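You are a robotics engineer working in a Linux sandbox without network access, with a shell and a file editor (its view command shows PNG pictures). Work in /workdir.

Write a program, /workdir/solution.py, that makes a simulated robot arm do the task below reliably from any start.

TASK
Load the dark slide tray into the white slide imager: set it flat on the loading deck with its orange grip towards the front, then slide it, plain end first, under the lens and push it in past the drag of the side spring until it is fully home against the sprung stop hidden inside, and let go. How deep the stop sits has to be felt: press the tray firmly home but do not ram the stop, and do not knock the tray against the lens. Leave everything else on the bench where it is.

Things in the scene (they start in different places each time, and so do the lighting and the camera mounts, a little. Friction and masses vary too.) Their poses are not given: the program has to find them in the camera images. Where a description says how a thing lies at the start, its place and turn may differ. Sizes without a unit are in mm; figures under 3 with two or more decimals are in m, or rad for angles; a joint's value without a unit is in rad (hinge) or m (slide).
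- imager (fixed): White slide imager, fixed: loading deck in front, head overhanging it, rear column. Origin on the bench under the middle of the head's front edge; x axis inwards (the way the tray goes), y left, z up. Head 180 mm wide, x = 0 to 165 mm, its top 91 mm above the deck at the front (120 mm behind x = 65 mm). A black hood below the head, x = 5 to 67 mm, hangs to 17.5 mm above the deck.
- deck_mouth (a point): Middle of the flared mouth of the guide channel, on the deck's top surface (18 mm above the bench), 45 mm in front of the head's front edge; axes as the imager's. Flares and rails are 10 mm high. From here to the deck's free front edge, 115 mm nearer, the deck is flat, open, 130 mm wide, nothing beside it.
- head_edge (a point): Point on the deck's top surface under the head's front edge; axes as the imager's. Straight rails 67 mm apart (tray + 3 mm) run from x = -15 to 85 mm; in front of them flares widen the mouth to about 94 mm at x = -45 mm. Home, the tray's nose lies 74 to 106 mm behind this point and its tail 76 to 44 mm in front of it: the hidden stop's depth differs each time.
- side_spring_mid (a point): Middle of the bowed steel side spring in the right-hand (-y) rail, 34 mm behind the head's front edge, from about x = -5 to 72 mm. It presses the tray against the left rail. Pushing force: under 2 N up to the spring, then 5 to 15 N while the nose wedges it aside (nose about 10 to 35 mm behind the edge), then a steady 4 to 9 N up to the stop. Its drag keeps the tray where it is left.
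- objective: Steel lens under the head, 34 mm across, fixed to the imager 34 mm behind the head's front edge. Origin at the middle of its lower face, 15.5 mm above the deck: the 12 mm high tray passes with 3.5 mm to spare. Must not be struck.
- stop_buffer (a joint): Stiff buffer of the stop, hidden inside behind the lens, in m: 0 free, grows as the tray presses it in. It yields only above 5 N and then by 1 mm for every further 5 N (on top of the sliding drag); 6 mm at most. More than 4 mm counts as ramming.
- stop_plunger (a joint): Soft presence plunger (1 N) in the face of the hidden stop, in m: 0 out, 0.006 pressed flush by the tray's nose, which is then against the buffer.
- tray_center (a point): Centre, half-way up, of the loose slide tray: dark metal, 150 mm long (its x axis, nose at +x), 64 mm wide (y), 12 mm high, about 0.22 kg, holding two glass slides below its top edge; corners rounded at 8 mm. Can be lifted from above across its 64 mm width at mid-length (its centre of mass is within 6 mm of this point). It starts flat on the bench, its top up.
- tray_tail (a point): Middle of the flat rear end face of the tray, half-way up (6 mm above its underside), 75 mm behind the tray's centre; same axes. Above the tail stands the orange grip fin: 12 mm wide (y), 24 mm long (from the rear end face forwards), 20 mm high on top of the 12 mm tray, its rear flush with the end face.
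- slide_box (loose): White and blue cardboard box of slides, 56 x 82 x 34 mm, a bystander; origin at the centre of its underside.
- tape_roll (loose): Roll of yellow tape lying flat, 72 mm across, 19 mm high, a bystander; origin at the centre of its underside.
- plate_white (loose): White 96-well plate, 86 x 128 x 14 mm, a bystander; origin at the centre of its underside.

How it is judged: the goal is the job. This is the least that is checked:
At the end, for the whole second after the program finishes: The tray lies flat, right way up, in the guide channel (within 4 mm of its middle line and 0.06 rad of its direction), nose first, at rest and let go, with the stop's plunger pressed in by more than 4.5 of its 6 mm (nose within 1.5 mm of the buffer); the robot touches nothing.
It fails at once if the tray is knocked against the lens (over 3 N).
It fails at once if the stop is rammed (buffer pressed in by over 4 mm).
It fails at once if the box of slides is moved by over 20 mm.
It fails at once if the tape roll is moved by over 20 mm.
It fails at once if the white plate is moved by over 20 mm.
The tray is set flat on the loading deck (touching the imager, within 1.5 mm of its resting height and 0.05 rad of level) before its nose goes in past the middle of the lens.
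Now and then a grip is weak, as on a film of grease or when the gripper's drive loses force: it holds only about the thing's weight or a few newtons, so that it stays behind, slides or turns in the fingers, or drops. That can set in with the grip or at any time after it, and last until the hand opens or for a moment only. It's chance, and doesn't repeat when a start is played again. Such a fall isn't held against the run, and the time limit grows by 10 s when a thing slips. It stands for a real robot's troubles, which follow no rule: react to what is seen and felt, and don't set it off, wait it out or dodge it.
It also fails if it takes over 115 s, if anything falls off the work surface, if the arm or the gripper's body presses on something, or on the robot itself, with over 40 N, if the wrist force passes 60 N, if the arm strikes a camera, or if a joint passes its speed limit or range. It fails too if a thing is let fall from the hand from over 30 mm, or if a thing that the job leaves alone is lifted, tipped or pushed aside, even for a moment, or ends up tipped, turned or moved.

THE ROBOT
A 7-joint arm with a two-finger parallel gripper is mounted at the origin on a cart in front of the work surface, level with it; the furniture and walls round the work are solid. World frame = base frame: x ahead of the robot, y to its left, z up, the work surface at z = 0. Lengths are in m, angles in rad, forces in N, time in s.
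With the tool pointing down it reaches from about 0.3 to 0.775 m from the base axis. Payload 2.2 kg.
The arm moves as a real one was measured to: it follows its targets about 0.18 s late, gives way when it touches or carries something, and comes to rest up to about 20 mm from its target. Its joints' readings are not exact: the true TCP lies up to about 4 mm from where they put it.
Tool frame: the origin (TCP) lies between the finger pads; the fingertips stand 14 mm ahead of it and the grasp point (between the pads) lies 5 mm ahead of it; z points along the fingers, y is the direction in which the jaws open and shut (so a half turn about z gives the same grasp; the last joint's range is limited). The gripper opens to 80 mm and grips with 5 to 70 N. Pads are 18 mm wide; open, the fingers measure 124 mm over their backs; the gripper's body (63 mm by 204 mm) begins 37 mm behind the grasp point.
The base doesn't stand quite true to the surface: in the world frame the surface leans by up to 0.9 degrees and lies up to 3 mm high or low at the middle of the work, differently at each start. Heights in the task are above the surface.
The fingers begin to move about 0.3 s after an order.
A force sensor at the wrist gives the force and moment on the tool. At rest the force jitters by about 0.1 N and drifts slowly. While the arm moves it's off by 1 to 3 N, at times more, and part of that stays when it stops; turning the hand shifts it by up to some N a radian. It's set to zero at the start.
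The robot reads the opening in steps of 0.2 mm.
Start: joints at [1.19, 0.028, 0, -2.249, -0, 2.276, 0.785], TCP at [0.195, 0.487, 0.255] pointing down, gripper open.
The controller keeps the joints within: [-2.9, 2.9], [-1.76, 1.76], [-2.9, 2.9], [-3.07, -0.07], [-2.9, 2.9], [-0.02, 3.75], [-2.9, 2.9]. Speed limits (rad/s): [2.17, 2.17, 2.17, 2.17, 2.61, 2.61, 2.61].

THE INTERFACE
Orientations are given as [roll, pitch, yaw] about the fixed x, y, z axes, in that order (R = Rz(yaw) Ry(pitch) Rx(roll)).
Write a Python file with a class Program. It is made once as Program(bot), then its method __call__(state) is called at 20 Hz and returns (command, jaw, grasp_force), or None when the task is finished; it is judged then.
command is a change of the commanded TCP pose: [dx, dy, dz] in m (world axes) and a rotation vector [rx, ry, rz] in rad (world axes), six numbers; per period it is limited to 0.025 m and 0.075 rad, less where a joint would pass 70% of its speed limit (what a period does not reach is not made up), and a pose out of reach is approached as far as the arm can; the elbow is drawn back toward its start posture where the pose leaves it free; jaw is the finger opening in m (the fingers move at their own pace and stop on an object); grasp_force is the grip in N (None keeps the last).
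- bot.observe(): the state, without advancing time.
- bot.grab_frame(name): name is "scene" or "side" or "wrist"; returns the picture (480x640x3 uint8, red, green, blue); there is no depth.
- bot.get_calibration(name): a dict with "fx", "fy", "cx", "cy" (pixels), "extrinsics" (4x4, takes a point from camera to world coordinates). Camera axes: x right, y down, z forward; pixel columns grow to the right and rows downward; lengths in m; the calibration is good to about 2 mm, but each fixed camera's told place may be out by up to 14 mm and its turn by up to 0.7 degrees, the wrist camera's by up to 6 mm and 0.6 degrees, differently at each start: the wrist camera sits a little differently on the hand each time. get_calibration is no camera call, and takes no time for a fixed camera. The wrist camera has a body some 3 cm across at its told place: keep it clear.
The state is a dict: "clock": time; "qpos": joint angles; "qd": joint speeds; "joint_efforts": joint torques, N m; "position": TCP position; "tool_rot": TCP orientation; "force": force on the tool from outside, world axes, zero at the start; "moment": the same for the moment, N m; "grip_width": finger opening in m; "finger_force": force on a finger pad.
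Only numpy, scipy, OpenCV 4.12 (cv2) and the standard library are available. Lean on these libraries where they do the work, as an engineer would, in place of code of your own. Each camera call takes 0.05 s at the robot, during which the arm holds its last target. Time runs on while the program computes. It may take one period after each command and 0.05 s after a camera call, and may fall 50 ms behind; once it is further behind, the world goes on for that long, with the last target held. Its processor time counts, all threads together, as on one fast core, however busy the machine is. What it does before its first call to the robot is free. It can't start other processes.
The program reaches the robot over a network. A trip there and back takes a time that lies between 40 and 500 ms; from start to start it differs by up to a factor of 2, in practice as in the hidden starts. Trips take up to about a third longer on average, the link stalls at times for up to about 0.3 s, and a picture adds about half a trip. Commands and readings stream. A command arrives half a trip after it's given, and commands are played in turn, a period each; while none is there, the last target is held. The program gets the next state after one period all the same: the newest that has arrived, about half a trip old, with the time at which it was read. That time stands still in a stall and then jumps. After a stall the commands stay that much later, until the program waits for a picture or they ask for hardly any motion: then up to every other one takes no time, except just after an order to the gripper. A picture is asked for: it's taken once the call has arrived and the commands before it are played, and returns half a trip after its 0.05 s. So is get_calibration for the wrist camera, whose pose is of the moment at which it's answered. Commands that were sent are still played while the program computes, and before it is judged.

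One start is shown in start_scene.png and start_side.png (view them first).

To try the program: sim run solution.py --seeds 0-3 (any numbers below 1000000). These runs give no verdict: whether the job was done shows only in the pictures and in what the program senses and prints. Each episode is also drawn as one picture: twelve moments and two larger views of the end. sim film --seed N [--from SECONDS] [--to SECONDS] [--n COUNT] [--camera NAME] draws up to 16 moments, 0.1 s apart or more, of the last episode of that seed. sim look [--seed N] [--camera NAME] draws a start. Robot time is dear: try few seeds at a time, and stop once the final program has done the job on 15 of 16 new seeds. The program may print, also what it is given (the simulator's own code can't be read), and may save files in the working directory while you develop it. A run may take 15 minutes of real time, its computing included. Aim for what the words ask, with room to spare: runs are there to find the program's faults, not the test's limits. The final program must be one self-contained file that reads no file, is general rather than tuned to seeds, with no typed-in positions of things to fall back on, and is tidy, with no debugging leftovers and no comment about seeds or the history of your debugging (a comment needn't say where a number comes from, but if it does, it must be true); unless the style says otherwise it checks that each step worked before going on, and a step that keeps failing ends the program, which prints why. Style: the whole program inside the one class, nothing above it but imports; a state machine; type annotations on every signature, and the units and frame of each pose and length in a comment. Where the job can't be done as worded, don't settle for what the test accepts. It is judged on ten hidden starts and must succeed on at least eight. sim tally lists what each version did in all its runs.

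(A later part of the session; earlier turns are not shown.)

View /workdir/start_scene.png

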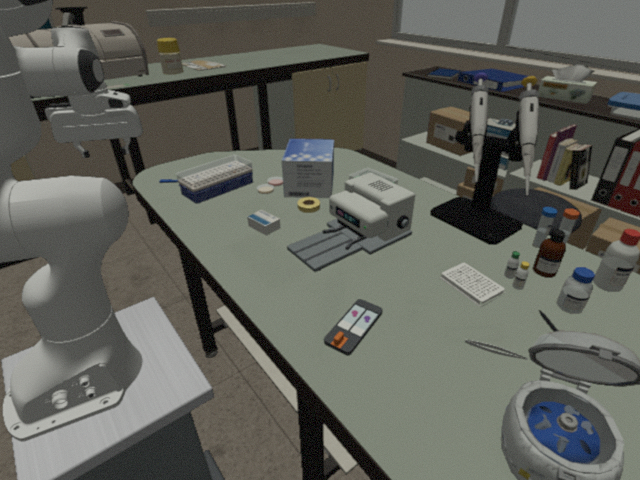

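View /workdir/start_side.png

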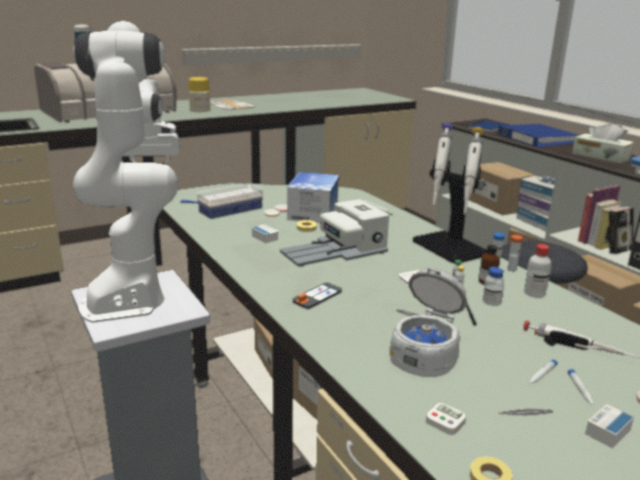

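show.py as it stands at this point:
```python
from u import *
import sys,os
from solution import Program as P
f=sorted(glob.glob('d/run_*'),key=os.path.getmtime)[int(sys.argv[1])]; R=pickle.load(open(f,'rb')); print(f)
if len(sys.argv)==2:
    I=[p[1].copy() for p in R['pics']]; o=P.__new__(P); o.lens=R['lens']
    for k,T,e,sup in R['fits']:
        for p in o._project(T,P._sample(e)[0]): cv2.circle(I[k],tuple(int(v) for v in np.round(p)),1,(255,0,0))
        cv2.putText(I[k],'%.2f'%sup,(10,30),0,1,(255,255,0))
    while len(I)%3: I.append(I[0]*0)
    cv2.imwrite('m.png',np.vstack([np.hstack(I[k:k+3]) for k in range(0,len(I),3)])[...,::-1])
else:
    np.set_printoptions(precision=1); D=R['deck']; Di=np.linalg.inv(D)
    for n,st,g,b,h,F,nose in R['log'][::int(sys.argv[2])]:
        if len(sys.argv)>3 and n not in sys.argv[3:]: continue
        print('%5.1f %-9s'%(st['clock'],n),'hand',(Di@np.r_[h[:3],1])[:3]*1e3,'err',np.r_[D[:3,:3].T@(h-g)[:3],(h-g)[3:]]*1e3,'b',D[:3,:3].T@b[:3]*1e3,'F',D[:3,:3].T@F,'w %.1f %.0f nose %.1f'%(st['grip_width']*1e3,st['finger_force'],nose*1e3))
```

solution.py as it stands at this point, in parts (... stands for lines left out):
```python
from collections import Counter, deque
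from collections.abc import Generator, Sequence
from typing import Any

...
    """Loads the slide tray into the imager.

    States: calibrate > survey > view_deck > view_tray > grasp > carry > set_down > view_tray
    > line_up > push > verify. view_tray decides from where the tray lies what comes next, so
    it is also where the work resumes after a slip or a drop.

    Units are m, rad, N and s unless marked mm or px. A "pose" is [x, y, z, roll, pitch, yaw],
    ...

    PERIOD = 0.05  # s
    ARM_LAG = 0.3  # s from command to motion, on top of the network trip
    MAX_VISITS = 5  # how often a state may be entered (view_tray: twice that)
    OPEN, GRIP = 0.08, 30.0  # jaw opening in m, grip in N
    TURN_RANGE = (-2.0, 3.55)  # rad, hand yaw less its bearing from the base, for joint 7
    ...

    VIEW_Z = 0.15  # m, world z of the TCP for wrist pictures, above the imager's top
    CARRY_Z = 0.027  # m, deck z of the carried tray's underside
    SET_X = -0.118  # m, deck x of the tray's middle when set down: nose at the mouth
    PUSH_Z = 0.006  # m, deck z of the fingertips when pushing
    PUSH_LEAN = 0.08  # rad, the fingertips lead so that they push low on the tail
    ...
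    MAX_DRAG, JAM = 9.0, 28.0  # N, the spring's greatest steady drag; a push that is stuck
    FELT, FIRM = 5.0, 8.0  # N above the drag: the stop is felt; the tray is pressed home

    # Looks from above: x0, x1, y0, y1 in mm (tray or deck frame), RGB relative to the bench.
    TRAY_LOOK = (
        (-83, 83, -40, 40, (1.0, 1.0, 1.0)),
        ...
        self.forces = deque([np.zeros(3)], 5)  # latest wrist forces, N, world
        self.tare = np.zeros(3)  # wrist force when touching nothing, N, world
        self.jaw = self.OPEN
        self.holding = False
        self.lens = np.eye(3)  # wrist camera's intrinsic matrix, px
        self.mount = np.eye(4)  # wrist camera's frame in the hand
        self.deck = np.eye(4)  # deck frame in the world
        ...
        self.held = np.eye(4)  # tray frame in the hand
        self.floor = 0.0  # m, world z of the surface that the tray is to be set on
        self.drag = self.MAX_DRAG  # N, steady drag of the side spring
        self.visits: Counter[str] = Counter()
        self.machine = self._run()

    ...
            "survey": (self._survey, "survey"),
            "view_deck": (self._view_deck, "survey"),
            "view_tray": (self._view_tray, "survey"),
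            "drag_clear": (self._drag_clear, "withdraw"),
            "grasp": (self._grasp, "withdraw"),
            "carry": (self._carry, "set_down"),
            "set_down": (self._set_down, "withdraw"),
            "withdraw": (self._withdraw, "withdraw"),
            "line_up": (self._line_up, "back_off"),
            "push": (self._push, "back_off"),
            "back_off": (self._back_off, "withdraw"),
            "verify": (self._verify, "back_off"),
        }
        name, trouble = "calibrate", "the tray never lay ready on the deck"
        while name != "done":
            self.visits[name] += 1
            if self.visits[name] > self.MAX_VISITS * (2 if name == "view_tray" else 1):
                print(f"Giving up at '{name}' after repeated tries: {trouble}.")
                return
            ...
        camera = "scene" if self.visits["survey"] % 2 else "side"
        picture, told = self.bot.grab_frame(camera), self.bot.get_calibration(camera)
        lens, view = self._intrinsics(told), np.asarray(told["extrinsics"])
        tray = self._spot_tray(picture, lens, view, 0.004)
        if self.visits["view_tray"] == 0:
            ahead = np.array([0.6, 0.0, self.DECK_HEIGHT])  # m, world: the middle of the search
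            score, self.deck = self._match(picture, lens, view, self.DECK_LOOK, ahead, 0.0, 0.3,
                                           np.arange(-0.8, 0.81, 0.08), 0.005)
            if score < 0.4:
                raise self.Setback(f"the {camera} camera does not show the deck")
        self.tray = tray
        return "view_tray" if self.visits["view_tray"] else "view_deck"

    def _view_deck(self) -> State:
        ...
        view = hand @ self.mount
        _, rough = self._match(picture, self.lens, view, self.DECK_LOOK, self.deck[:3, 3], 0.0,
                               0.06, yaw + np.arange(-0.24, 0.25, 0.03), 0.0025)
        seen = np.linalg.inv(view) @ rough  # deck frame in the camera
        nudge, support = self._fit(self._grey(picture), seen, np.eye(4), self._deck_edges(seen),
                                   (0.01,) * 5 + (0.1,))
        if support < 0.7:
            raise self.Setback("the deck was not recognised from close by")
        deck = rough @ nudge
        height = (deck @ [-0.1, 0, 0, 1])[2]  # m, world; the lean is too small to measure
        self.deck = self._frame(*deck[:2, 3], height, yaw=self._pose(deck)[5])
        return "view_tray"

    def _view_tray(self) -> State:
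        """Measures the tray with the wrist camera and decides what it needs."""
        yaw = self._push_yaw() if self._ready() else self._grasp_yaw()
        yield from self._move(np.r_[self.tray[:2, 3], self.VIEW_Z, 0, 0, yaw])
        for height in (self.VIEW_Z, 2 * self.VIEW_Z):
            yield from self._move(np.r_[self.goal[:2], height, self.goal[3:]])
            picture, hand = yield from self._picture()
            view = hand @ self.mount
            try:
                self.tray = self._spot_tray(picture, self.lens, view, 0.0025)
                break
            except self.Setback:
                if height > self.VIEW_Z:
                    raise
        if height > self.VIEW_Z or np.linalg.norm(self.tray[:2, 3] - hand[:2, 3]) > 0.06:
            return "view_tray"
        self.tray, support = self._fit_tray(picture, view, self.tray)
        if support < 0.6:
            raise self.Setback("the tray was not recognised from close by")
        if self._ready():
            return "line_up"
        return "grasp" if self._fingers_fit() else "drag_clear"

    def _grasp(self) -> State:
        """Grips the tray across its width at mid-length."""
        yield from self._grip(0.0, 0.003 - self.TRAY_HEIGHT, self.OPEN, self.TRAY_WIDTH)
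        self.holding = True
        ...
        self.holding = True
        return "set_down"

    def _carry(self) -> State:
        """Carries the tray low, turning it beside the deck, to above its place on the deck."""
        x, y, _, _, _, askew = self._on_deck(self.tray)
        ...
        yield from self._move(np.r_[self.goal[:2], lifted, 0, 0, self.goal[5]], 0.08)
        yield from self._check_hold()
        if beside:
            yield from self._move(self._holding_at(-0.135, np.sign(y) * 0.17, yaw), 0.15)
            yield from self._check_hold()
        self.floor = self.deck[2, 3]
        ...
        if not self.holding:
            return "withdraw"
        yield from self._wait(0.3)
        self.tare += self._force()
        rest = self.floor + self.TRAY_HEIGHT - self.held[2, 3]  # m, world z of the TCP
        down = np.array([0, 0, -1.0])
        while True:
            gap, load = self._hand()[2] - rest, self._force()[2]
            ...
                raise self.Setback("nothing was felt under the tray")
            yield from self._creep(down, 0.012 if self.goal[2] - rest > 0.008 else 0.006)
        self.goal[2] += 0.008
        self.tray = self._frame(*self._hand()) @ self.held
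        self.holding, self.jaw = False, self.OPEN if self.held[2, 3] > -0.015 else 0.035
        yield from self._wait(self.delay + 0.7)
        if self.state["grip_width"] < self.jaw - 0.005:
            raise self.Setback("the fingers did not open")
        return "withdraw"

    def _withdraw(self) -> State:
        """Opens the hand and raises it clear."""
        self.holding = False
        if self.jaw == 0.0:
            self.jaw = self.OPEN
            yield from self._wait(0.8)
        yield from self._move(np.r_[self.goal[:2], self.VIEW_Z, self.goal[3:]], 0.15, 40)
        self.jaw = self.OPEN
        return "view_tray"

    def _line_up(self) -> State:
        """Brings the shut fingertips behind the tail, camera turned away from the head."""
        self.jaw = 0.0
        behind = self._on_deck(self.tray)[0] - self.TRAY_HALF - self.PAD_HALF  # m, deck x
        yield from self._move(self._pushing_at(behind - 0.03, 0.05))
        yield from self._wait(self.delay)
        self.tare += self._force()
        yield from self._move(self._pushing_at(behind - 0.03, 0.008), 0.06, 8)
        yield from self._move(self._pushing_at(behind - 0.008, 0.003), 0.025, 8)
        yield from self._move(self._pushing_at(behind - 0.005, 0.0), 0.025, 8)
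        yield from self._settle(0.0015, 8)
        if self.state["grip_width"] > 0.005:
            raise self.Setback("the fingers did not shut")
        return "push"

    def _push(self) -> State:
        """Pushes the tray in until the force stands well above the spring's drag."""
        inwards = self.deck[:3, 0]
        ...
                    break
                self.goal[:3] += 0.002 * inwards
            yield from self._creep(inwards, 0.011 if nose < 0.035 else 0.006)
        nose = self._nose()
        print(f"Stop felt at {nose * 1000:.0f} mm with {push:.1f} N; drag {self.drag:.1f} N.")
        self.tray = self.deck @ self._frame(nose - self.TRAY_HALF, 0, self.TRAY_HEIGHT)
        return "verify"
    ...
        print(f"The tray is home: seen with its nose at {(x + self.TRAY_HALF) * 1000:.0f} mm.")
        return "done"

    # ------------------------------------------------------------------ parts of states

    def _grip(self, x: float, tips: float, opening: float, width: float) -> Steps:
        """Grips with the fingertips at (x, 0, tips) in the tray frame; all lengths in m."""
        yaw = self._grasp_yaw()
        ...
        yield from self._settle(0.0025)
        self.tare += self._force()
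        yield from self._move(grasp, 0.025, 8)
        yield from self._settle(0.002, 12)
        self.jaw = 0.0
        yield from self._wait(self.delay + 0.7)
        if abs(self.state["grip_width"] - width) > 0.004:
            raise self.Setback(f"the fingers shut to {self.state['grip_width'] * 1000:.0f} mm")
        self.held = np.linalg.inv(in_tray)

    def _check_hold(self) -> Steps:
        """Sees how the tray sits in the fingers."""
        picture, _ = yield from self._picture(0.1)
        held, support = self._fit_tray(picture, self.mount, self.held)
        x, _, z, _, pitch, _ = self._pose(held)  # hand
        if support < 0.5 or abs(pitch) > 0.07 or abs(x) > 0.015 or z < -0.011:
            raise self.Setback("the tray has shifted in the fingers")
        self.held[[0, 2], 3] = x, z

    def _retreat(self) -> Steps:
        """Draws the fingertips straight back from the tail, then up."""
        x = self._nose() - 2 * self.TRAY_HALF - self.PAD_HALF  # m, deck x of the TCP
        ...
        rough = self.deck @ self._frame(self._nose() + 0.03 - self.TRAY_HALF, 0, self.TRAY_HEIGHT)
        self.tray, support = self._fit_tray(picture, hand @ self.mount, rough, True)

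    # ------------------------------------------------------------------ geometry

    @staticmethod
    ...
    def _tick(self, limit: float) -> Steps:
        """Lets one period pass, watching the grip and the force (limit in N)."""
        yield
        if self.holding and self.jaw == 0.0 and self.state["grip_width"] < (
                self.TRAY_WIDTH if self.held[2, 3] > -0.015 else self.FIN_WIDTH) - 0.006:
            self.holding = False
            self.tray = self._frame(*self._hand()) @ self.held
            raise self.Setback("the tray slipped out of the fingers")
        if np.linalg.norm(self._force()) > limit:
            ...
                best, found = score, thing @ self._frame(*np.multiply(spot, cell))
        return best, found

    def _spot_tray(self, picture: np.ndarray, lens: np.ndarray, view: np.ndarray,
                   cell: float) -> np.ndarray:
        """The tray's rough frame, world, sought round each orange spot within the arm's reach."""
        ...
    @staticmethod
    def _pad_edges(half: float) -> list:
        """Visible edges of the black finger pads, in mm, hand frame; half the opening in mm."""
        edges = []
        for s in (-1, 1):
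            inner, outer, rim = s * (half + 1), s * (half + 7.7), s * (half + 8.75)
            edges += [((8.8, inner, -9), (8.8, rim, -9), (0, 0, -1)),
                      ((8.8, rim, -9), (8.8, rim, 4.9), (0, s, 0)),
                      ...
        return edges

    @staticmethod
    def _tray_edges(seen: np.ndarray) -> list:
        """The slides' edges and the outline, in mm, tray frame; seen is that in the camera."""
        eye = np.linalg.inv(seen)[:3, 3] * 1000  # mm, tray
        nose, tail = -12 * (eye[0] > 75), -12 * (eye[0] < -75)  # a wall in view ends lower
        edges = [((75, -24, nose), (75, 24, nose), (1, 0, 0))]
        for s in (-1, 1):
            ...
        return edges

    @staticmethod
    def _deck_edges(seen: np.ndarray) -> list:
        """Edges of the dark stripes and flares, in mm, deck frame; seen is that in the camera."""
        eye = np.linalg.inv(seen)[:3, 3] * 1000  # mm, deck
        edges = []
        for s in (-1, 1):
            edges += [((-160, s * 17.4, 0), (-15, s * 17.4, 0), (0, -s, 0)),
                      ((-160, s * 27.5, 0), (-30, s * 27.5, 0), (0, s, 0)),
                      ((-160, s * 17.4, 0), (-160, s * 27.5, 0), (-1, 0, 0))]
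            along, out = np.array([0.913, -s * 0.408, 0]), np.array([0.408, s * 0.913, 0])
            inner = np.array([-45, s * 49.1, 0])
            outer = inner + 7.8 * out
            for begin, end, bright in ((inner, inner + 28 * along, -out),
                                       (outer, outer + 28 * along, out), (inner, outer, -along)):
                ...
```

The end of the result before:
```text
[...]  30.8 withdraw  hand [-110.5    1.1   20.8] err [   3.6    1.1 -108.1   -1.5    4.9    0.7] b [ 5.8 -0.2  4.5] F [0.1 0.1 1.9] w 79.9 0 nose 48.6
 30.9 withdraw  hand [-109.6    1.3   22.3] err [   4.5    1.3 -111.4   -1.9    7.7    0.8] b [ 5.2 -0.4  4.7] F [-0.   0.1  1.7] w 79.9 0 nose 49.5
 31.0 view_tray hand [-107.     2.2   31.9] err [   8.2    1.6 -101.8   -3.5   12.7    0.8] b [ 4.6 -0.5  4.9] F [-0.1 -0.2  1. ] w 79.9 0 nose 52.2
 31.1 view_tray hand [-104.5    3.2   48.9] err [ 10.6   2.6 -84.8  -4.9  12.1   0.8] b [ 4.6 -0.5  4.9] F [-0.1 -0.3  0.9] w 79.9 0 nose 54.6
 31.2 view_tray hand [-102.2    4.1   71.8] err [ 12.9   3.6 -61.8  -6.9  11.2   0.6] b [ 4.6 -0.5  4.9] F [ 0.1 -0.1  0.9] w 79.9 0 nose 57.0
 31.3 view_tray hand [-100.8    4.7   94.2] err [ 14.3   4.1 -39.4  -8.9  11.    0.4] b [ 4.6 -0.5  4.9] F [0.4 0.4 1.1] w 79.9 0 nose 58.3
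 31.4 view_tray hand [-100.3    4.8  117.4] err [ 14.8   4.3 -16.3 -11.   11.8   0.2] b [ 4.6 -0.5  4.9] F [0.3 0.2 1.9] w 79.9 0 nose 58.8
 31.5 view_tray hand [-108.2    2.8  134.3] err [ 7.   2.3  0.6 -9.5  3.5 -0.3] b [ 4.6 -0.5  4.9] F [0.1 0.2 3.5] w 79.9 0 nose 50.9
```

```bash
cd /workdir; cat > ed.py <<'E'
s=open('solution.py').read()
def rep(a,b):
    global s
    assert s.count(a)==1,(s.count(a),a); s=s.replace(a,b)
def block(a,b,new):
    global s
    i=s.index(a); j=s.index(b,i); s=s[:i]+new+s[j:]
E
cat > e1.py <<'E'
exec(open('ed.py').read())
rep("> line_up > push > verify. view_tray decides from where the tray lies what comes next, so\n    it is also where the work resumes after a slip or a drop.",
    "> line_up > push > release > verify. view_tray decides from where the tray lies what comes\n    next, so it is also where the work resumes after a slip, a drop or a failed push.")
rep("SET_X = -0.118","SET_X = -0.120")
rep("        self.holding = False\n        self.lens","        self.holding = 0.0  # m, width of what is in the fingers; 0 for nothing\n        self.lens")
rep("        self.visits: Counter","        self.stop: float | None = None  # m, deck x of the nose where the stop was felt\n        self.visits: Counter")
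rep('''            "line_up": (self._line_up, "back_off"),
            "push": (self._push, "back_off"),
            "back_off": (self._back_off, "withdraw"),
            "verify": (self._verify, "back_off"),
''','''            "line_up": (self._line_up, "withdraw"),
            "push": (self._push, "release"),
            "release": (self._release, "withdraw"),
            "verify": (self._verify, "view_tray"),
''')
rep('''(2 if name == "view_tray" else 1)''','''(2 if name in ("view_tray", "withdraw") else 1)''')
rep("(view_tray: twice that)","(view_tray, withdraw: twice that)")
rep("        tray = self._spot_tray(picture, lens, view, 0.004)\n","        self.tray = self._spot_tray(picture, lens, view, 0.004)\n")
rep("        self.tray = tray\n","")
block("    def _view_tray","    def _carry",'''    def _view_tray(self) -> State:
        """Measures the tray with the wrist camera and decides what it needs."""
        yield from self._measure_tray()
        if self._ready():
            self.deck[2, 3] = self.tray[2, 3] - self.TRAY_HEIGHT
            return "line_up"
        if self._on_deck(self.tray)[0] > -0.07 and abs(self._on_deck(self.tray)[1]) < 0.1:
            raise self.Setback("the tray lies askew too near the head to be gripped")
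        return "grasp" if self._fingers_fit() else "drag_clear"

    def _grasp(self) -> State:
        """Grips the tray across its width at mid-length."""
        yield from self._grip(0.0, 0.002 - self.TRAY_HEIGHT, self.OPEN, self.TRAY_WIDTH)
        return "carry"

    def _drag_clear(self) -> State:
        """Draws a tray that has fallen against the deck away from it by its fin."""
        yield from self._grip(self.FIN_X, 0.008, 0.035, self.FIN_WIDTH)
        x, y = self._on_deck(self.tray)[:2]
        away = np.array([min(self.SET_X - x, 0), np.sign(y) * self.BESIDE[1] - y, 0])  # m, deck
        self.floor = self.deck[2, 3] - self.DECK_HEIGHT
        yield from self._move(self.goal + np.r_[self.deck[:3, :3] @ away, 0, 0, 0], 0.06)
        return "set_down"

''')
rep('"drag_clear": (self._drag_clear, "withdraw")','"drag_clear": (self._drag_clear, "set_down")')
rep("    SET_X =","    BESIDE = (-0.135, 0.17)  # m, deck x and |y| where the tray is clear of deck and head\n    SET_X =")
rep("yield from self._move(self._holding_at(-0.135, np.sign(y) * 0.17, yaw), 0.15)","x, y = self.BESIDE[0], np.sign(y) * self.BESIDE[1]\n            yield from self._move(self._holding_at(x, y, yaw), 0.15)")
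rep("self.holding, self.jaw = False, self.OPEN if self.held[2, 3] > -0.015 else 0.035","self.holding, self.jaw = 0.0, self.OPEN")
block("    def _withdraw","    def _push(",'''    def _withdraw(self) -> State:
        """Frees the fingers and raises the hand clear."""
        self.holding = 0.0
        if self.jaw == 0.0 and self.state["grip_width"] > 0.005:
            self.jaw = self.OPEN
            yield from self._wait(0.8)
        yield from self._move(np.r_[self.goal[:2], self.VIEW_Z, self.goal[3:]], 0.12, 40)
        return "view_tray"

    def _line_up(self) -> State:
        """Brings the shut fingertips behind the tail, camera turned away from the head."""
        self.jaw = 0.0
        behind = self._on_deck(self.tray)[0] - self.TRAY_HALF - self.PAD_HALF - 0.03  # m, deck x
        above = self._pushing_at(behind, 0.05)  # world
        yield from self._move(np.r_[above[:2], self.VIEW_Z, above[3:]])
        yield from self._move(above, 0.1)
        yield from self._settle(0.004)
        if self.state["grip_width"] > 0.005:
            raise self.Setback("the fingers did not shut")
        self.tare += self._force()
        yield from self._move(self._pushing_at(behind, 0.006), 0.05, 8)
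        yield from self._move(self._pushing_at(behind + 0.018, 0.0), 0.02, 8)
        return "push"

''')
rep("        self.tare += self._force()\n        drags: list[float] = []\n","        self.stop = None\n        drags: list[float] = []\n")
block("        nose = self._nose()\n        print","    # ------------------------------------------------------------------ parts",'''        self.stop = self._nose()
        print(f"Stop felt at {self.stop * 1000:.0f} mm with {push:.1f} N; drag {self.drag:.1f} N.")
        return "release"

    def _release(self) -> State:
        """Eases off, so that the buffer cannot throw the tray back, and leaves it."""
        nose = self._nose()  # m, deck x
        self.tray = self.deck @ self._frame(nose - self.TRAY_HALF, 0, self.TRAY_HEIGHT)
        for _ in range(round(10 * self.delay / self.PERIOD)):
            if self._nose() < nose - 0.004:
                break
            yield from self._creep(-self.deck[:3, 0], 0.01)
        else:
            raise self.Setback("the hand did not come away from the tray")
        behind = nose - 2 * self.TRAY_HALF - self.PAD_HALF  # m, deck x
        yield from self._move(self._pushing_at(behind - 0.045, 0.04), 0.06)
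        yield from self._move(np.r_[self.goal[:2], self.VIEW_Z, self.goal[3:]], 0.12)
        return "view_tray" if self.stop is None else "verify"

    def _verify(self) -> State:
        """Sees that the tray lies straight and has stayed where the stop was felt."""
        yield from self._measure_tray()
        x, y, _, _, _, yaw = self._on_deck(self.tray)
        nose = x + self.TRAY_HALF  # m, deck x
        if nose < self.stop - 0.006 or abs(y) > 0.008 or abs(yaw) > 0.06:
            raise self.Setback("the tray did not stay home")
        print(f"The tray is home, seen with its nose at {nose * 1000:.0f} mm.")
        return "done"

''')
rep("    def _grip(self",'''    def _measure_tray(self) -> Steps:
        """Looks where the tray was last known, and from higher up if it is not there."""
        self.jaw = self.OPEN
        for height in (self.VIEW_Z, 2 * self.VIEW_Z, self.VIEW_Z):
            x, y = self._on_deck(self.tray)[:2]
            x = min(x, -0.05) if self._ready() else x  # m, deck: the head must not hide the tail
            yaw = self._push_yaw() if self._ready() else self._grasp_yaw()
            yield from self._move(np.r_[(self.deck @ [x, y, 0, 1])[:2], height, 0, 0, yaw])
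            yield from self._wait(0.7 * (self.state["grip_width"] < 0.04))
            picture, hand = yield from self._picture()
            tray = self._locate_tray(picture, hand @ self.mount)
            if tray is not None:
                self.tray = tray
                if height == self.VIEW_Z:
                    return
        raise self.Setback("the tray was not recognised from close by")

    def _grip(self''')
rep("self._settle(0.002, 12)","self._settle(0.003, 12)")
rep("        self.held = np.linalg.inv(in_tray)\n","        self.held, self.holding = np.linalg.inv(in_tray), width\n")
rep("held, support = self._fit_tray(picture, self.mount, self.held)","held, support = self._refine(picture, self.mount, self.held, self._tray_edges, self.LOOSE)")
block("    def _retreat","    # ------------------------------------------------------------------ geometry","")
block("        if self.holding and self.jaw","            self.tray = self._frame(*self._hand()) @ self.held\n            raise",'''        if self.state["grip_width"] < self.holding - 0.006:
            self.holding = 0.0
''')
block("        seen = np.linalg.inv(view) @ rough  # deck frame","        if support < 0.7","        deck, support = self._refine(picture, view, rough, self._deck_edges, self.LEVEL)\n")
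rep("        deck = rough @ nudge\n","")
rep("    # Looks from above",'''    # How far a rough pose may be out, in m and rad along the thing's own axes.
    LOOSE = (0.01, 0.01, 0.01, 0.1, 0.1, 0.1)
    LEVEL = (0.01, 0.01, 0.01, 0.01, 0.01, 0.1)
    SLIDING = (0.01, 0.01, 0.0002, 0.002, 0.002, 0.03)

    # Looks from above''')
block("    def _spot_tray","    def _fit(",'''    def _orange_spots(self, picture: np.ndarray, lens: np.ndarray, view: np.ndarray,
                      floor: float) -> list[np.ndarray]:
        """Places (m, world) within reach that could be the fin of a tray at world z = floor."""
        hsv = cv2.cvtColor(cv2.blur(picture, (3, 3)), cv2.COLOR_RGB2HSV)
        orange = cv2.inRange(hsv, (3, 100, 60), (19, 255, 255))
        _, _, stats, centres = cv2.connectedComponentsWithStats(cv2.dilate(orange, None))
        places = []
        for area, centre in zip(stats[1:, cv2.CC_STAT_AREA], centres[1:]):
            ray = view[:3, :3] @ np.linalg.solve(lens, [*centre, 1])
            depth = (floor + 0.02 - view[2, 3]) / ray[2]  # m, to about half-way up the fin
            x, y, _ = view[:3, 3] + depth * ray  # m, world
            extent = np.sqrt(area) * depth / lens[0, 0]  # m
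            if 0.01 < extent < 0.06 and x > 0.2 and np.hypot(x, y) < 0.88:
                places.append(np.array([x, y, floor + self.TRAY_HEIGHT]))
        return places

    def _spot_tray(self, picture: np.ndarray, lens: np.ndarray, view: np.ndarray, cell: float,
                   floors: Sequence[float]) -> np.ndarray | None:
        """The rough frame, world, of a tray lying at one of the floors (m, world z), if seen."""
        best, found = 0.5, None
        yaws = np.arange(0, 2 * np.pi, 25 * cell)
        for floor in floors:
            for place in self._orange_spots(picture, lens, view, floor):
                score, tray = self._match(picture, lens, view, self.TRAY_LOOK, place, self.FIN_X,
                                          0.03, yaws, cell)
                if score > best:
                    best, found = score, tray
        return found

    def _locate_tray(self, picture: np.ndarray, view: np.ndarray) -> np.ndarray | None:
        """The tray's frame, world, from a wrist picture taken at view (world), if it is seen."""
        deck_z = self.deck[2, 3]  # m, world
        for place in self._orange_spots(picture, self.lens, view, deck_z):
            x, y = self._on_deck(self._frame(*place))[:2]
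            if self.visits["push"] and x > -0.12 and abs(y) < 0.015:  # partly under the head
                rough = self.deck @ self._frame(x - self.FIN_X, y, self.TRAY_HEIGHT)
                tray, support = self._refine(picture, view, rough, self._tail_edges, self.SLIDING)
                return tray if support > 0.5 else None
        floors = (deck_z - self.DECK_HEIGHT, deck_z)
        rough = self._spot_tray(picture, self.lens, view, 0.0025, floors)
        if rough is None:
            return None
        tray, support = self._refine(picture, view, rough, self._tray_edges, self.LOOSE)
        return tray if support > 0.6 else None

    def _refine(self, picture: np.ndarray, view: np.ndarray, rough: np.ndarray,
                edges: Callable[[np.ndarray], list],
                spread: Sequence[float]) -> tuple[np.ndarray, float]:
        """A thing's refined frame and its support; rough and view (the camera) share a frame."""
        seen = np.linalg.inv(view) @ rough  # the thing's frame in the camera
        eye = np.linalg.inv(seen)[:3, 3] * 1000  # mm, the camera's place in the thing's frame
        nudge, support = self._fit(self._grey(picture), seen, np.eye(4), edges(eye), spread)
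        return rough @ nudge, support

''')
rep("import Generator","import Callable, Generator")
rep("        self.tray = self._spot_tray(picture, lens, view, 0.004)\n",'''        tray = self._spot_tray(picture, lens, view, 0.004, (0.0,))
        if tray is None:
            raise self.Setback(f"the {camera} camera does not show the tray")
        self.tray = tray
''')
block("    def _tray_edges","        nose, tail =",'''    def _tray_edges(eye: np.ndarray) -> list:
        """The slides' edges and the outline as seen from eye; all in mm, tray frame."""
''')
block("    def _deck_edges","        edges = []\n        for s in (-1, 1):\n            edges += [((-160",'''    def _tail_edges(eye: np.ndarray) -> list:
        """The tail's outline and the orange plate as seen from eye; all in mm, tray frame."""
        tail = -12 * (eye[0] < -75)  # a wall in view ends lower
        edges = []
        for s in (-1, 1):
            side = -12 * (s * eye[1] > 32)
            edges += [((-67, s * 32, side), (-40, s * 32, side), (0, s, 0)),
                      ((-75, s * 12, tail), (-75, s * 24, tail), (-1, 0, 0)),
                      ((-75, s * 11, 0), (-45, s * 11, 0), (0, -s, 0))]
        return edges

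    @staticmethod
    def _deck_edges(eye: np.ndarray) -> list:
        """Edges of the dark stripes and the flares as seen from eye; all in mm, deck frame."""
''')
s=s.replace("s * 17.4","s * 17").replace("s * 27.5","s * 27").replace("[-45, s * 49.1, 0]","[-47.3, s * 48.1, 0]").replace("inner + 7.8 * out","inner + 7.7 * out")
open('solution.py','w').write(s)
E
python e1.py; python mkdev.py; sim run dev.py --seeds 1-2; python show.py -1; python show.py -1 6  line_up push release
```

View /workdir/m.png

```text
seed 1: ran (58.55 s, 1.91 s of it while the program computed)
  peaks (forces smoothed over 0.04 s; joint_speed as a share of its limit): {'wrist_N': 12.92, 'joint_speed': 0.55}
  printed:
    0.0 ['calibrate'] tray/deck [0. 0. 0. 0. 0. 0.] held [0. 0. 0.]
          fit 0.92 [-0.6  0.2  0.2 -0.  -0.  -4. ]
    0.8 ['survey', 'view_deck'] tray/deck [-129.7 -238.2   -6.     0.     0.  3040. ] held [0. 0. 0.]
          fit 1.00 [-1.   0.6  0.8  0.6 -0.3  0.7]
    5.5 ['view_tray'] tray/deck [-121.6 -240.    -6.7    0.     0.  3069.3] held [0. 0. 0.]
          fit 1.00 [  0.4  -0.4   0.1  14.3 -13.   31.7]
    10.4 ['grasp'] tray/deck [-124.9 -241.1   -5.9   14.3  -13.  2963.5] held [0. 0. 0.]
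    16.4 ['carry'] tray/deck [-124.9 -241.1   -5.9   14.3  -13.  2963.5] held [ 0.  0. -4.]
          fit 0.92 [ 0.4  0.   1.9 -7.6  6.3 -0.6]
          fit 0.91 [-0.2  0.1 -0.  -5.8  6.8 -0.4]
    24.5 ['set_down'] tray/deck [-124.9 -241.1   -5.9   14.3  -13.  2963.5] held [ 0.2  0.  -2.1]
    29.0 ['withdraw'] tray/deck [-118.3   -0.7   12.1   -0.3   -1.9   -0.2] held [ 0.2  0.  -2.1]
    30.1 ['view_tray'] tray/deck [-118.3   -0.7   12.1   -0.3   -1.9   -0.2] held [ 0.2  0.  -2.1]
          fit 0.98 [  0.8  -0.5   0.4 -12.6  11.5   1.8]
    35.0 ['line_up'] tray/deck [-115.5   -4.    12.   -12.6   11.5   -3.9] held [ 0.2  0.  -2.1]
    40.6 ['push'] tray/deck [-115.5   -4.    12.   -12.6   11.5   -3.9] held [ 0.2  0.  -2.1]
    Stop felt at 86 mm with 11.6 N; drag 2.7 N.
    50.5 ['release'] tray/deck [11.2 -0.  12.   0.   0.   0. ] held [ 0.2  0.  -2.1]
    54.4 ['verify'] tray/deck [11.2 -0.  12.   0.   0.   0. ] held [ 0.2  0.  -2.1]
          fit 1.00 [ 0.9 -0.1 -0.   0.1 -0.2  7.5]
    The tray is home, seen with its nose at 86 mm.
    deck [0.593 0.068 0.019 0.    0.    0.131] delay 0.4917
seed 2: ran (55.63 s, 2.37 s of it while the program computed)
  peaks (forces smoothed over 0.04 s; joint_speed as a share of its limit): {'wrist_N': 13.73, 'joint_speed': 0.48}
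  printed:
    0.0 ['calibrate'] tray/deck [0. 0. 0. 0. 0. 0.] held [0. 0. 0.]
          fit 0.97 [-0.   0.3  0.4  0.   0.   5.6]
    0.7 ['survey', 'view_deck'] tray/deck [-171.5  285.7   -6.     0.     0.  1660. ] held [0. 0. 0.]
          fit 1.00 [ -2.4   0.5   2.2  -1.8 -17.9  14.5]
    5.0 ['view_tray'] tray/deck [-185.7  300.2   -6.4    0.     0.  1675.5] held [0. 0. 0.]
          fit 1.00 [  0.3  -1.2   2.5 -21.2   4.  -18.1]
    8.1 ['grasp'] tray/deck [-175.   277.7   -3.5  -21.2    4.  1657.4] held [0. 0. 0.]
    15.0 ['carry'] tray/deck [-175.   277.7   -3.5  -21.2    4.  1657.4] held [ 0.  0. -4.]
          fit 0.92 [ 2.7  0.1  1.7 -3.5 -7.9  1.5]
          fit 0.92 [-0.1  0.  -0.  -5.1 -8.9  1.5]
    23.5 ['set_down'] tray/deck [-175.   277.7   -3.5  -21.2    4.  1657.4] held [ 2.6  0.  -2.3]
    27.2 ['withdraw'] tray/deck [-118.2    0.7   11.6    1.5   -5.     0.5] held [ 2.6  0.  -2.3]
    28.3 ['view_tray'] tray/deck [-118.2    0.7   11.6    1.5   -5.     0.5] held [ 2.6  0.  -2.3]
          fit 0.98 [  1.    0.8  -0.5   1.5  -7.9 -17.7]
    33.0 ['line_up'] tray/deck [-115.1   -1.8   12.     1.5   -7.9   -0.4] held [ 2.6  0.  -2.3]
    38.4 ['push'] tray/deck [-115.1   -1.8   12.     1.5   -7.9   -0.4] held [ 2.6  0.  -2.3]
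    Stop felt at 94 mm with 11.0 N; drag 2.1 N.
    48.0 ['release'] tray/deck [18.8  0.  12.   0.   0.   0. ] held [ 2.6  0.  -2.3]
    51.6 ['verify'] tray/deck [18.8  0.  12.   0.   0.   0. ] held [ 2.6  0.  -2.3]
          fit 0.97 [ 1.2 -0.3  0.  -0.1  0.   0.2]
    The tray is home, seen with its nose at 95 mm.
    deck [ 0.627  0.074  0.018  0.     0.    -0.175] delay 0.44999999999999996
seed 1 drawn, picture: /workdir/pics/film_7_1.png
seed 2 drawn, picture: /workdir/pics/film_7_2.png
2 run
d/run_1799219956_7550.pkl
d/run_1799219956_7550.pkl
 35.8 line_up   hand [-121.    -0.2  133.2] err [ 14.9   0.3   2.3  -3.3 -10.2 -11.8] b [ 6.1 -2.7  1.7] F [3.8 6.  2.7] w 79.9 0 nose 38.1
 36.1 line_up   hand [-121.    -0.2  133.2] err [ 92.1  -0.1   2.3  -3.3 -65.2 -11.8] b [ 6.2 -2.8  0.9] F [3.9 6.1 2.7] w 79.9 0 nose 38.1
 36.4 line_up   hand [-124.9   -0.2  130.3] err [105.6  -0.2   7.7  -3.2 -78.5  -5.2] b [ 6.  -3.   1.4] F [4.4 6.  2.9] w 79.2 0 nose 34.1
 36.7 line_up   hand [-180.9   -1.4  120. ] err [ 49.6  -1.4  36.3   2.2 -50.5   6.1] b [-12.3  -2.3  23.8] F [4.3 6.3 2.3] w 53.6 0 nose -21.5
 37.0 line_up   hand [-223.9   -1.8  123. ] err [  6.7  -1.8  53.1   9.3 -10.1  10.4] b [-2.3 -1.8 17.5] F [3.  6.1 2.9] w 20.2 0 nose -63.9
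 37.3 line_up   hand [-238.6   -1.3  111.2] err [-8.  -1.3 41.3  5.2 18.9  5.6] b [-9.2 -1.4 11.3] F [3.9 6.4 2.9] w 0.5 0 nose -78.2
 37.6 line_up   hand [-243.7    0.2   91.9] err [-13.1   0.2  21.9  -0.4  23.7   1.9] b [ 4.  -1.8  3.6] F [3.8 6.7 2.7] w 0.5 0 nose -83.3
 37.9 line_up   hand [-245.1    0.1   84.2] err [-14.5   0.1  14.3  -3.7  12.5  -0.5] b [ 3.7 -1.5 -0.7] F [3.8 6.3 2.8] w 0.5 0 nose -84.8
 38.2 line_up   hand [-236.7    0.    77.6] err [-6.1  0.   7.6 -6.2  3.7 -2. ] b [ 9.5 -1.9 -3.7] F [3.5 6.4 2.4] w 0.5 0 nose -76.5
 38.5 line_up   hand [-235.4    0.2   72. ] err [-4.8  0.2  2.  -7.1 -2.9 -2.2] b [ 9.9 -1.7 -4.1] F [4.  5.8 2.6] w 0.5 0 nose -75.3
 38.8 line_up   hand [-229.5   -0.2   69.6] err [ 1.1 -0.2  1.1 -6.3 -4.   1.5] b [ 9.6 -1.8 -4.2] F [ 0.  -0.   0.1] w 0.5 0 nose -69.4
 39.1 line_up   hand [-229.1   -1.    67.9] err [ 1.5 -1.  16.3 -2.6 -3.7 12. ] b [ 8.9 -1.1 -3.2] F [-0.4  0.  -0.1] w 0.5 0 nose -69.0
 39.4 line_up   hand [-227.9   -1.7   67.5] err [ 2.7 -1.7 36.   0.7 -1.6 19.3] b [ 7.3 -0.4 -3.2] F [-0.4  0.2  0.1] w 0.5 0 nose -67.8
 39.7 line_up   hand [-229.3   -1.1   55.6] err [ 0.8 -1.1 29.9  2.5  4.4 14.2] b [ 7.4 -0.1 -4.4] F [-0.2 -0.   0.2] w 0.5 0 nose -69.1
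 40.0 line_up   hand [-232.2   -0.3   34.3] err [-8.5 -0.3 10.6  2.6  1.5  5.8] b [ 7.1 -0.  -7.7] F [-0.9 -0.1 -0. ] w 0.5 0 nose -72.0
 40.3 line_up   hand [-231.6   -0.    24.1] err [-15.9  -0.    3.1   2.1  -4.5   1.5] b [ 8.9 -0.1 -5.2] F [-0.4  0.4 -0.3] w 0.5 0 nose -71.5
 40.6 push      hand [-226.7   -0.2   21.9] err [-15.3  -0.2   1.9   2.   -3.6  -0.2] b [ 9.7  0.1 -6.3] F [-0.4 -0.  -0. ] w 0.5 0 nose -66.7
 40.9 push      hand [-216.9   -0.4   19.4] err [-12.1  -0.4  -0.5   2.1   2.3  -0.3] b [ 9.7  0.2 -5. ] F [-0.   0.2 -0.3] w 0.5 0 nose -56.8
 41.2 push      hand [-210.5   -0.6   17.8] err [-12.4  -0.6  -2.1   2.2   6.5  -0.3] b [ 9.7  0.5 -4.6] F [-0.1 -0.2  0.1] w 0.5 0 nose -50.2
 41.5 push      hand [-203.9   -0.8   17.8] err [-12.6  -0.8  -2.1   2.4  13.5  -0.3] b [ 9.7  0.8 -2.9] F [-0.6 -0.1  0.3] w 0.5 0 nose -43.6
 41.8 push      hand [-197.8   -0.9   18.2] err [-13.2  -0.9  -1.8   2.4  14.3  -0.3] b [ 9.7  1.2 -2.4] F [-1.  -0.1  0.3] w 0.5 0 nose -37.5
 42.1 push      hand [-191.7   -1.    18.9] err [-13.8  -1.   -1.    2.1   9.3  -0.1] b [ 9.7  1.6 -2. ] F [-0.6  0.1 -0.3] w 0.5 0 nose -31.4
 42.4 push      hand [-184.8   -0.2   19.8] err [-13.6  -0.2  -0.2   1.3   0.8   1.6] b [ 9.7  1.4 -2. ] F [-0.7 -0.3 -0.2] w 0.5 0 nose -24.6
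 42.7 push      hand [-178.2    0.2   20.3] err [-13.7   0.2   0.3   0.8  -2.3   2.7] b [ 9.7  1.4 -2.5] F [-0.8 -0.  -0.4] w 0.5 0 nose -18.2
 43.0 push      hand [-171.4    0.4   20.2] err [-13.6   0.4   0.2   0.5  -3.2   3.3] b [ 9.7  0.9 -2.8] F [-0.9 -0.3 -0.6] w 0.5 0 nose -11.3
 43.3 push      hand [-164.5    0.2   20.1] err [-13.4   0.2   0.1   0.5  -1.4   3.3] b [ 9.7  1.  -2.8] F [-1.   0.  -0.2] w 0.5 0 nose -4.4
 43.6 push      hand [-157.6    0.1   19.9] err [-13.3   0.1  -0.    0.5   0.8   3.1] b [ 9.7  0.9 -2.8] F [-0.9 -0.1  0.1] w 0.5 0 nose 2.5
 43.9 push      hand [-151.2   -0.1   19.8] err [-13.5  -0.1  -0.1   0.3   1.3   2.1] b [ 9.7  0.8 -2.6] F [-0.7 -0.3  0.1] w 0.5 0 nose 8.9
 44.2 push      hand [-145.2   -0.2   19.6] err [-14.3  -0.2  -0.3   0.1  -1.    1.1] b [ 9.7  0.8 -2.1] F [-1.1 -0.3  0.5] w 0.5 1 nose 14.9
 44.5 push      hand [-142.    -0.3   19.7] err [-17.7  -0.3  -0.2  -0.   -6.3   1. ] b [ 9.7  1.1 -1.5] F [-3.   0.1  1. ] w 0.5 1 nose 18.1
 44.8 push      hand [-135.7   -0.4   19.7] err [-18.2  -0.4  -0.3  -0.2  -9.    0.9] b [ 9.7  1.1 -1. ] F [-3.2 -0.1  0.7] w 0.5 2 nose 24.3
 45.1 push      hand [-128.4   -0.6   19.6] err [-17.6  -0.6  -0.4  -0.2  -4.3  -0.2] b [ 9.7  1.2 -1. ] F [-2.7 -0.5  0.1] w 0.5 1 nose 31.7
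 45.4 push      hand [-121.6   -0.3   19.5] err [-15.4  -0.3  -0.4  -0.6  -1.4  -0.5] b [ 9.7  1.6 -0.5] F [-2.4  0.3  0.1] w 0.5 1 nose 38.5
 45.7 push      hand [-115.     0.2   19.4] err [-12.6   0.2  -0.5  -1.1   1.1  -0.3] b [ 9.7  1.5 -0.5] F [-2.5  0.2 -0.2] w 0.5 1 nose 45.1
 46.0 push      hand [-109.4    0.8   19.4] err [-10.6   0.8  -0.6  -1.6   1.1   0. ] b [ 9.7  1.4 -0.2] F [-2.7  0.5 -0.2] w 0.5 1 nose 50.7
 46.3 push      hand [-105.5    1.4   19.3] err [-10.4   1.4  -0.6  -1.8   0.6   0.4] b [ 9.7  1.1 -0.2] F [-2.9  1.  -0.4] w 0.5 1 nose 54.6
 46.6 push      hand [-102.     1.8   19.3] err [-10.6   1.8  -0.7  -1.9   0.1   0.5] b [9.7 0.8 0.1] F [-2.9  1.1 -0.2] w 0.5 1 nose 58.1
 46.9 push      hand [-98.4   2.3  19.3] err [-10.6   2.3  -0.7  -2.   -0.5   0.4] b [ 9.7 -0.   0.1] F [-2.4  1.  -0.5] w 0.5 1 nose 61.7
 47.2 push      hand [-94.4   2.6  19.2] err [-10.3   2.6  -0.7  -2.2  -0.5   0.2] b [ 9.7 -0.4  0.4] F [-2.6  1.3 -0.5] w 0.5 1 nose 65.7
 47.5 push      hand [-91.    2.6  19.2] err [-10.5   2.6  -0.8  -2.2  -0.5   0.1] b [ 9.7 -1.1  0.3] F [-2.7  1.3 -0.6] w 0.5 1 nose 69.1
 47.8 push      hand [-86.6   2.6  19.7] err [-9.8  2.6 -0.2 -2.3  1.2 -0.6] b [ 9.7 -1.7  0.3] F [-2.4  1.2 -0.5] w 0.5 1 nose 73.5
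 48.1 push      hand [-83.    2.5  19.7] err [-9.8  2.5 -0.3 -2.4  1.6 -1.3] b [ 9.7 -2.5  0.3] F [-1.9  1.1 -0.2] w 0.5 1 nose 77.2
 48.4 push      hand [-80.    2.5  19.6] err [-10.5   2.5  -0.3  -2.5  -0.1  -1.3] b [ 9.7 -3.   0.4] F [-2.5  1.3 -0.1] w 0.5 1 nose 80.1
 48.7 push      hand [-76.9   2.4  19.6] err [-11.1   2.4  -0.3  -2.5  -2.4  -1.3] b [ 9.7 -3.5  0.7] F [-2.8  1.4  0.1] w 0.5 1 nose 83.2
 49.0 push      hand [-75.    2.4  19.6] err [-12.8   2.4  -0.3  -2.6  -6.4  -1.4] b [ 9.7 -3.8  1.1] F [-4.9  1.7  1.4] w 0.5 2 nose 85.0
 49.3 push      hand [-74.8   2.4  19.7] err [-16.3   2.4  -0.3  -2.7 -11.8  -1.4] b [ 9.7 -4.4  2.2] F [-5.9  1.4  1.5] w 0.5 3 nose 85.1
 49.6 push      hand [-74.5   2.3  19.8] err [-19.6   2.3  -0.2  -2.8 -16.   -1.4] b [ 9.7 -4.6  3.1] F [-7.7  1.6  1.9] w 0.5 4 nose 85.4
 49.9 push      hand [-74.1   2.2  19.8] err [-19.2   2.2  -0.1  -2.7 -17.5  -1.6] b [ 9.7 -4.9  4.2] F [-9.4  1.7  2.2] w 0.5 5 nose 85.8
 50.2 push      hand [-73.7   2.2  19.9] err [-18.8   2.2  -0.1  -2.2 -17.3  -1.3] b [ 9.7 -5.   5.5] F [-11.    1.8   2.7] w 0.5 6 nose 86.2
 50.5 push      hand [-73.7   2.2  19.8] err [-18.8   2.2  -0.1  -1.6 -17.3  -0.9] b [ 9.7 -5.2  6.8] F [-11.6   1.9   2.8] w 0.5 6 nose 86.2
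 50.8 release   hand [-73.7   2.2  19.8] err [-12.7   2.2  -0.1  -0.9 -17.3  -0.5] b [ 9.7 -5.2  8.3] F [-11.7   2.    3. ] w 0.5 6 nose 86.2
 51.1 release   hand [-73.7   2.2  19.8] err [ -6.6   2.2  -0.1  -0.5 -17.3  -0.3] b [ 9.7 -5.3  9.8] F [-11.6   2.1   3.1] w 0.5 6 nose 86.2
 51.4 release   hand [-73.5   2.1  19.9] err [ -0.4   2.1  -0.1   0.  -14.9  -0.2] b [ 9.7 -5.2 10.2] F [-11.6   2.3   1.4] w 0.5 6 nose 86.4
 51.7 release   hand [-73.8   2.2  19.6] err [ 5.5  2.2 -0.3  0.5  0.2  0.2] b [ 9.7 -5.  12.9] F [-11.6   2.6   3.8] w 0.5 5 nose 86.3
 52.0 release   hand [-74.4   2.   19.5] err [11.   2.  -0.5  1.1 16.8  0.1] b [ 9.7 -4.8 13. ] F [-8.2  2.6  2. ] w 0.5 3 nose 85.9
 52.3 release   hand [-75.5   1.5  19.7] err [16.   1.5 -0.2  1.8 26.5 -0.7] b [ 9.7 -4.4 13.3] F [-4.9  2.2 -0.6] w 0.5 2 nose 85.0
 52.6 release   hand [-75.5  -1.2  22.5] err [22.  -1.2  2.6  3.8 31.  -4.4] b [ 9.7 -3.3 10.9] F [-2.2  1.  -1. ] w 0.5 0 nose 85.0
 52.9 release   hand [-76.7  -2.9  25.8] err [26.9 -2.9  5.9  5.2 33.9 -7. ] b [ 9.7 -1.8  8.3] F [-0.4  0.1  0.1] w 0.5 0 nose 83.9
 53.2 release   hand [-82.8  -2.8  24.2] err [25.2 -2.8 -2.8  5.  25.  -7. ] b [ 4.2 -1.5  6.9] F [-0.2  0.2  0.1] w 0.5 0 nose 77.7
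 53.5 release   hand [-88.8  -2.7  21.3] err [ 26.6  -2.7 -28.3   4.8  14.3  -7.1] b [-1.   0.2  2.7] F [-0.4 -0.1  0.2] w 0.5 0 nose 71.5
 53.8 release   hand [-96.   -2.5  21.5] err [ 22.9  -2.5 -39.8   4.6   6.6  -7.2] b [-3.2  0.5  2.8] F [-0.2 -0.2 -0.3] w 0.5 0 nose 64.2
 54.1 release   hand [-106.2   -1.2   36.6] err [ 12.7  -1.2 -67.6   3.4   3.2  -5.8] b [-8.2  1.1  3.6] F [-0.1 -0.7 -0.5] w 0.5 0 nose 54.0
```

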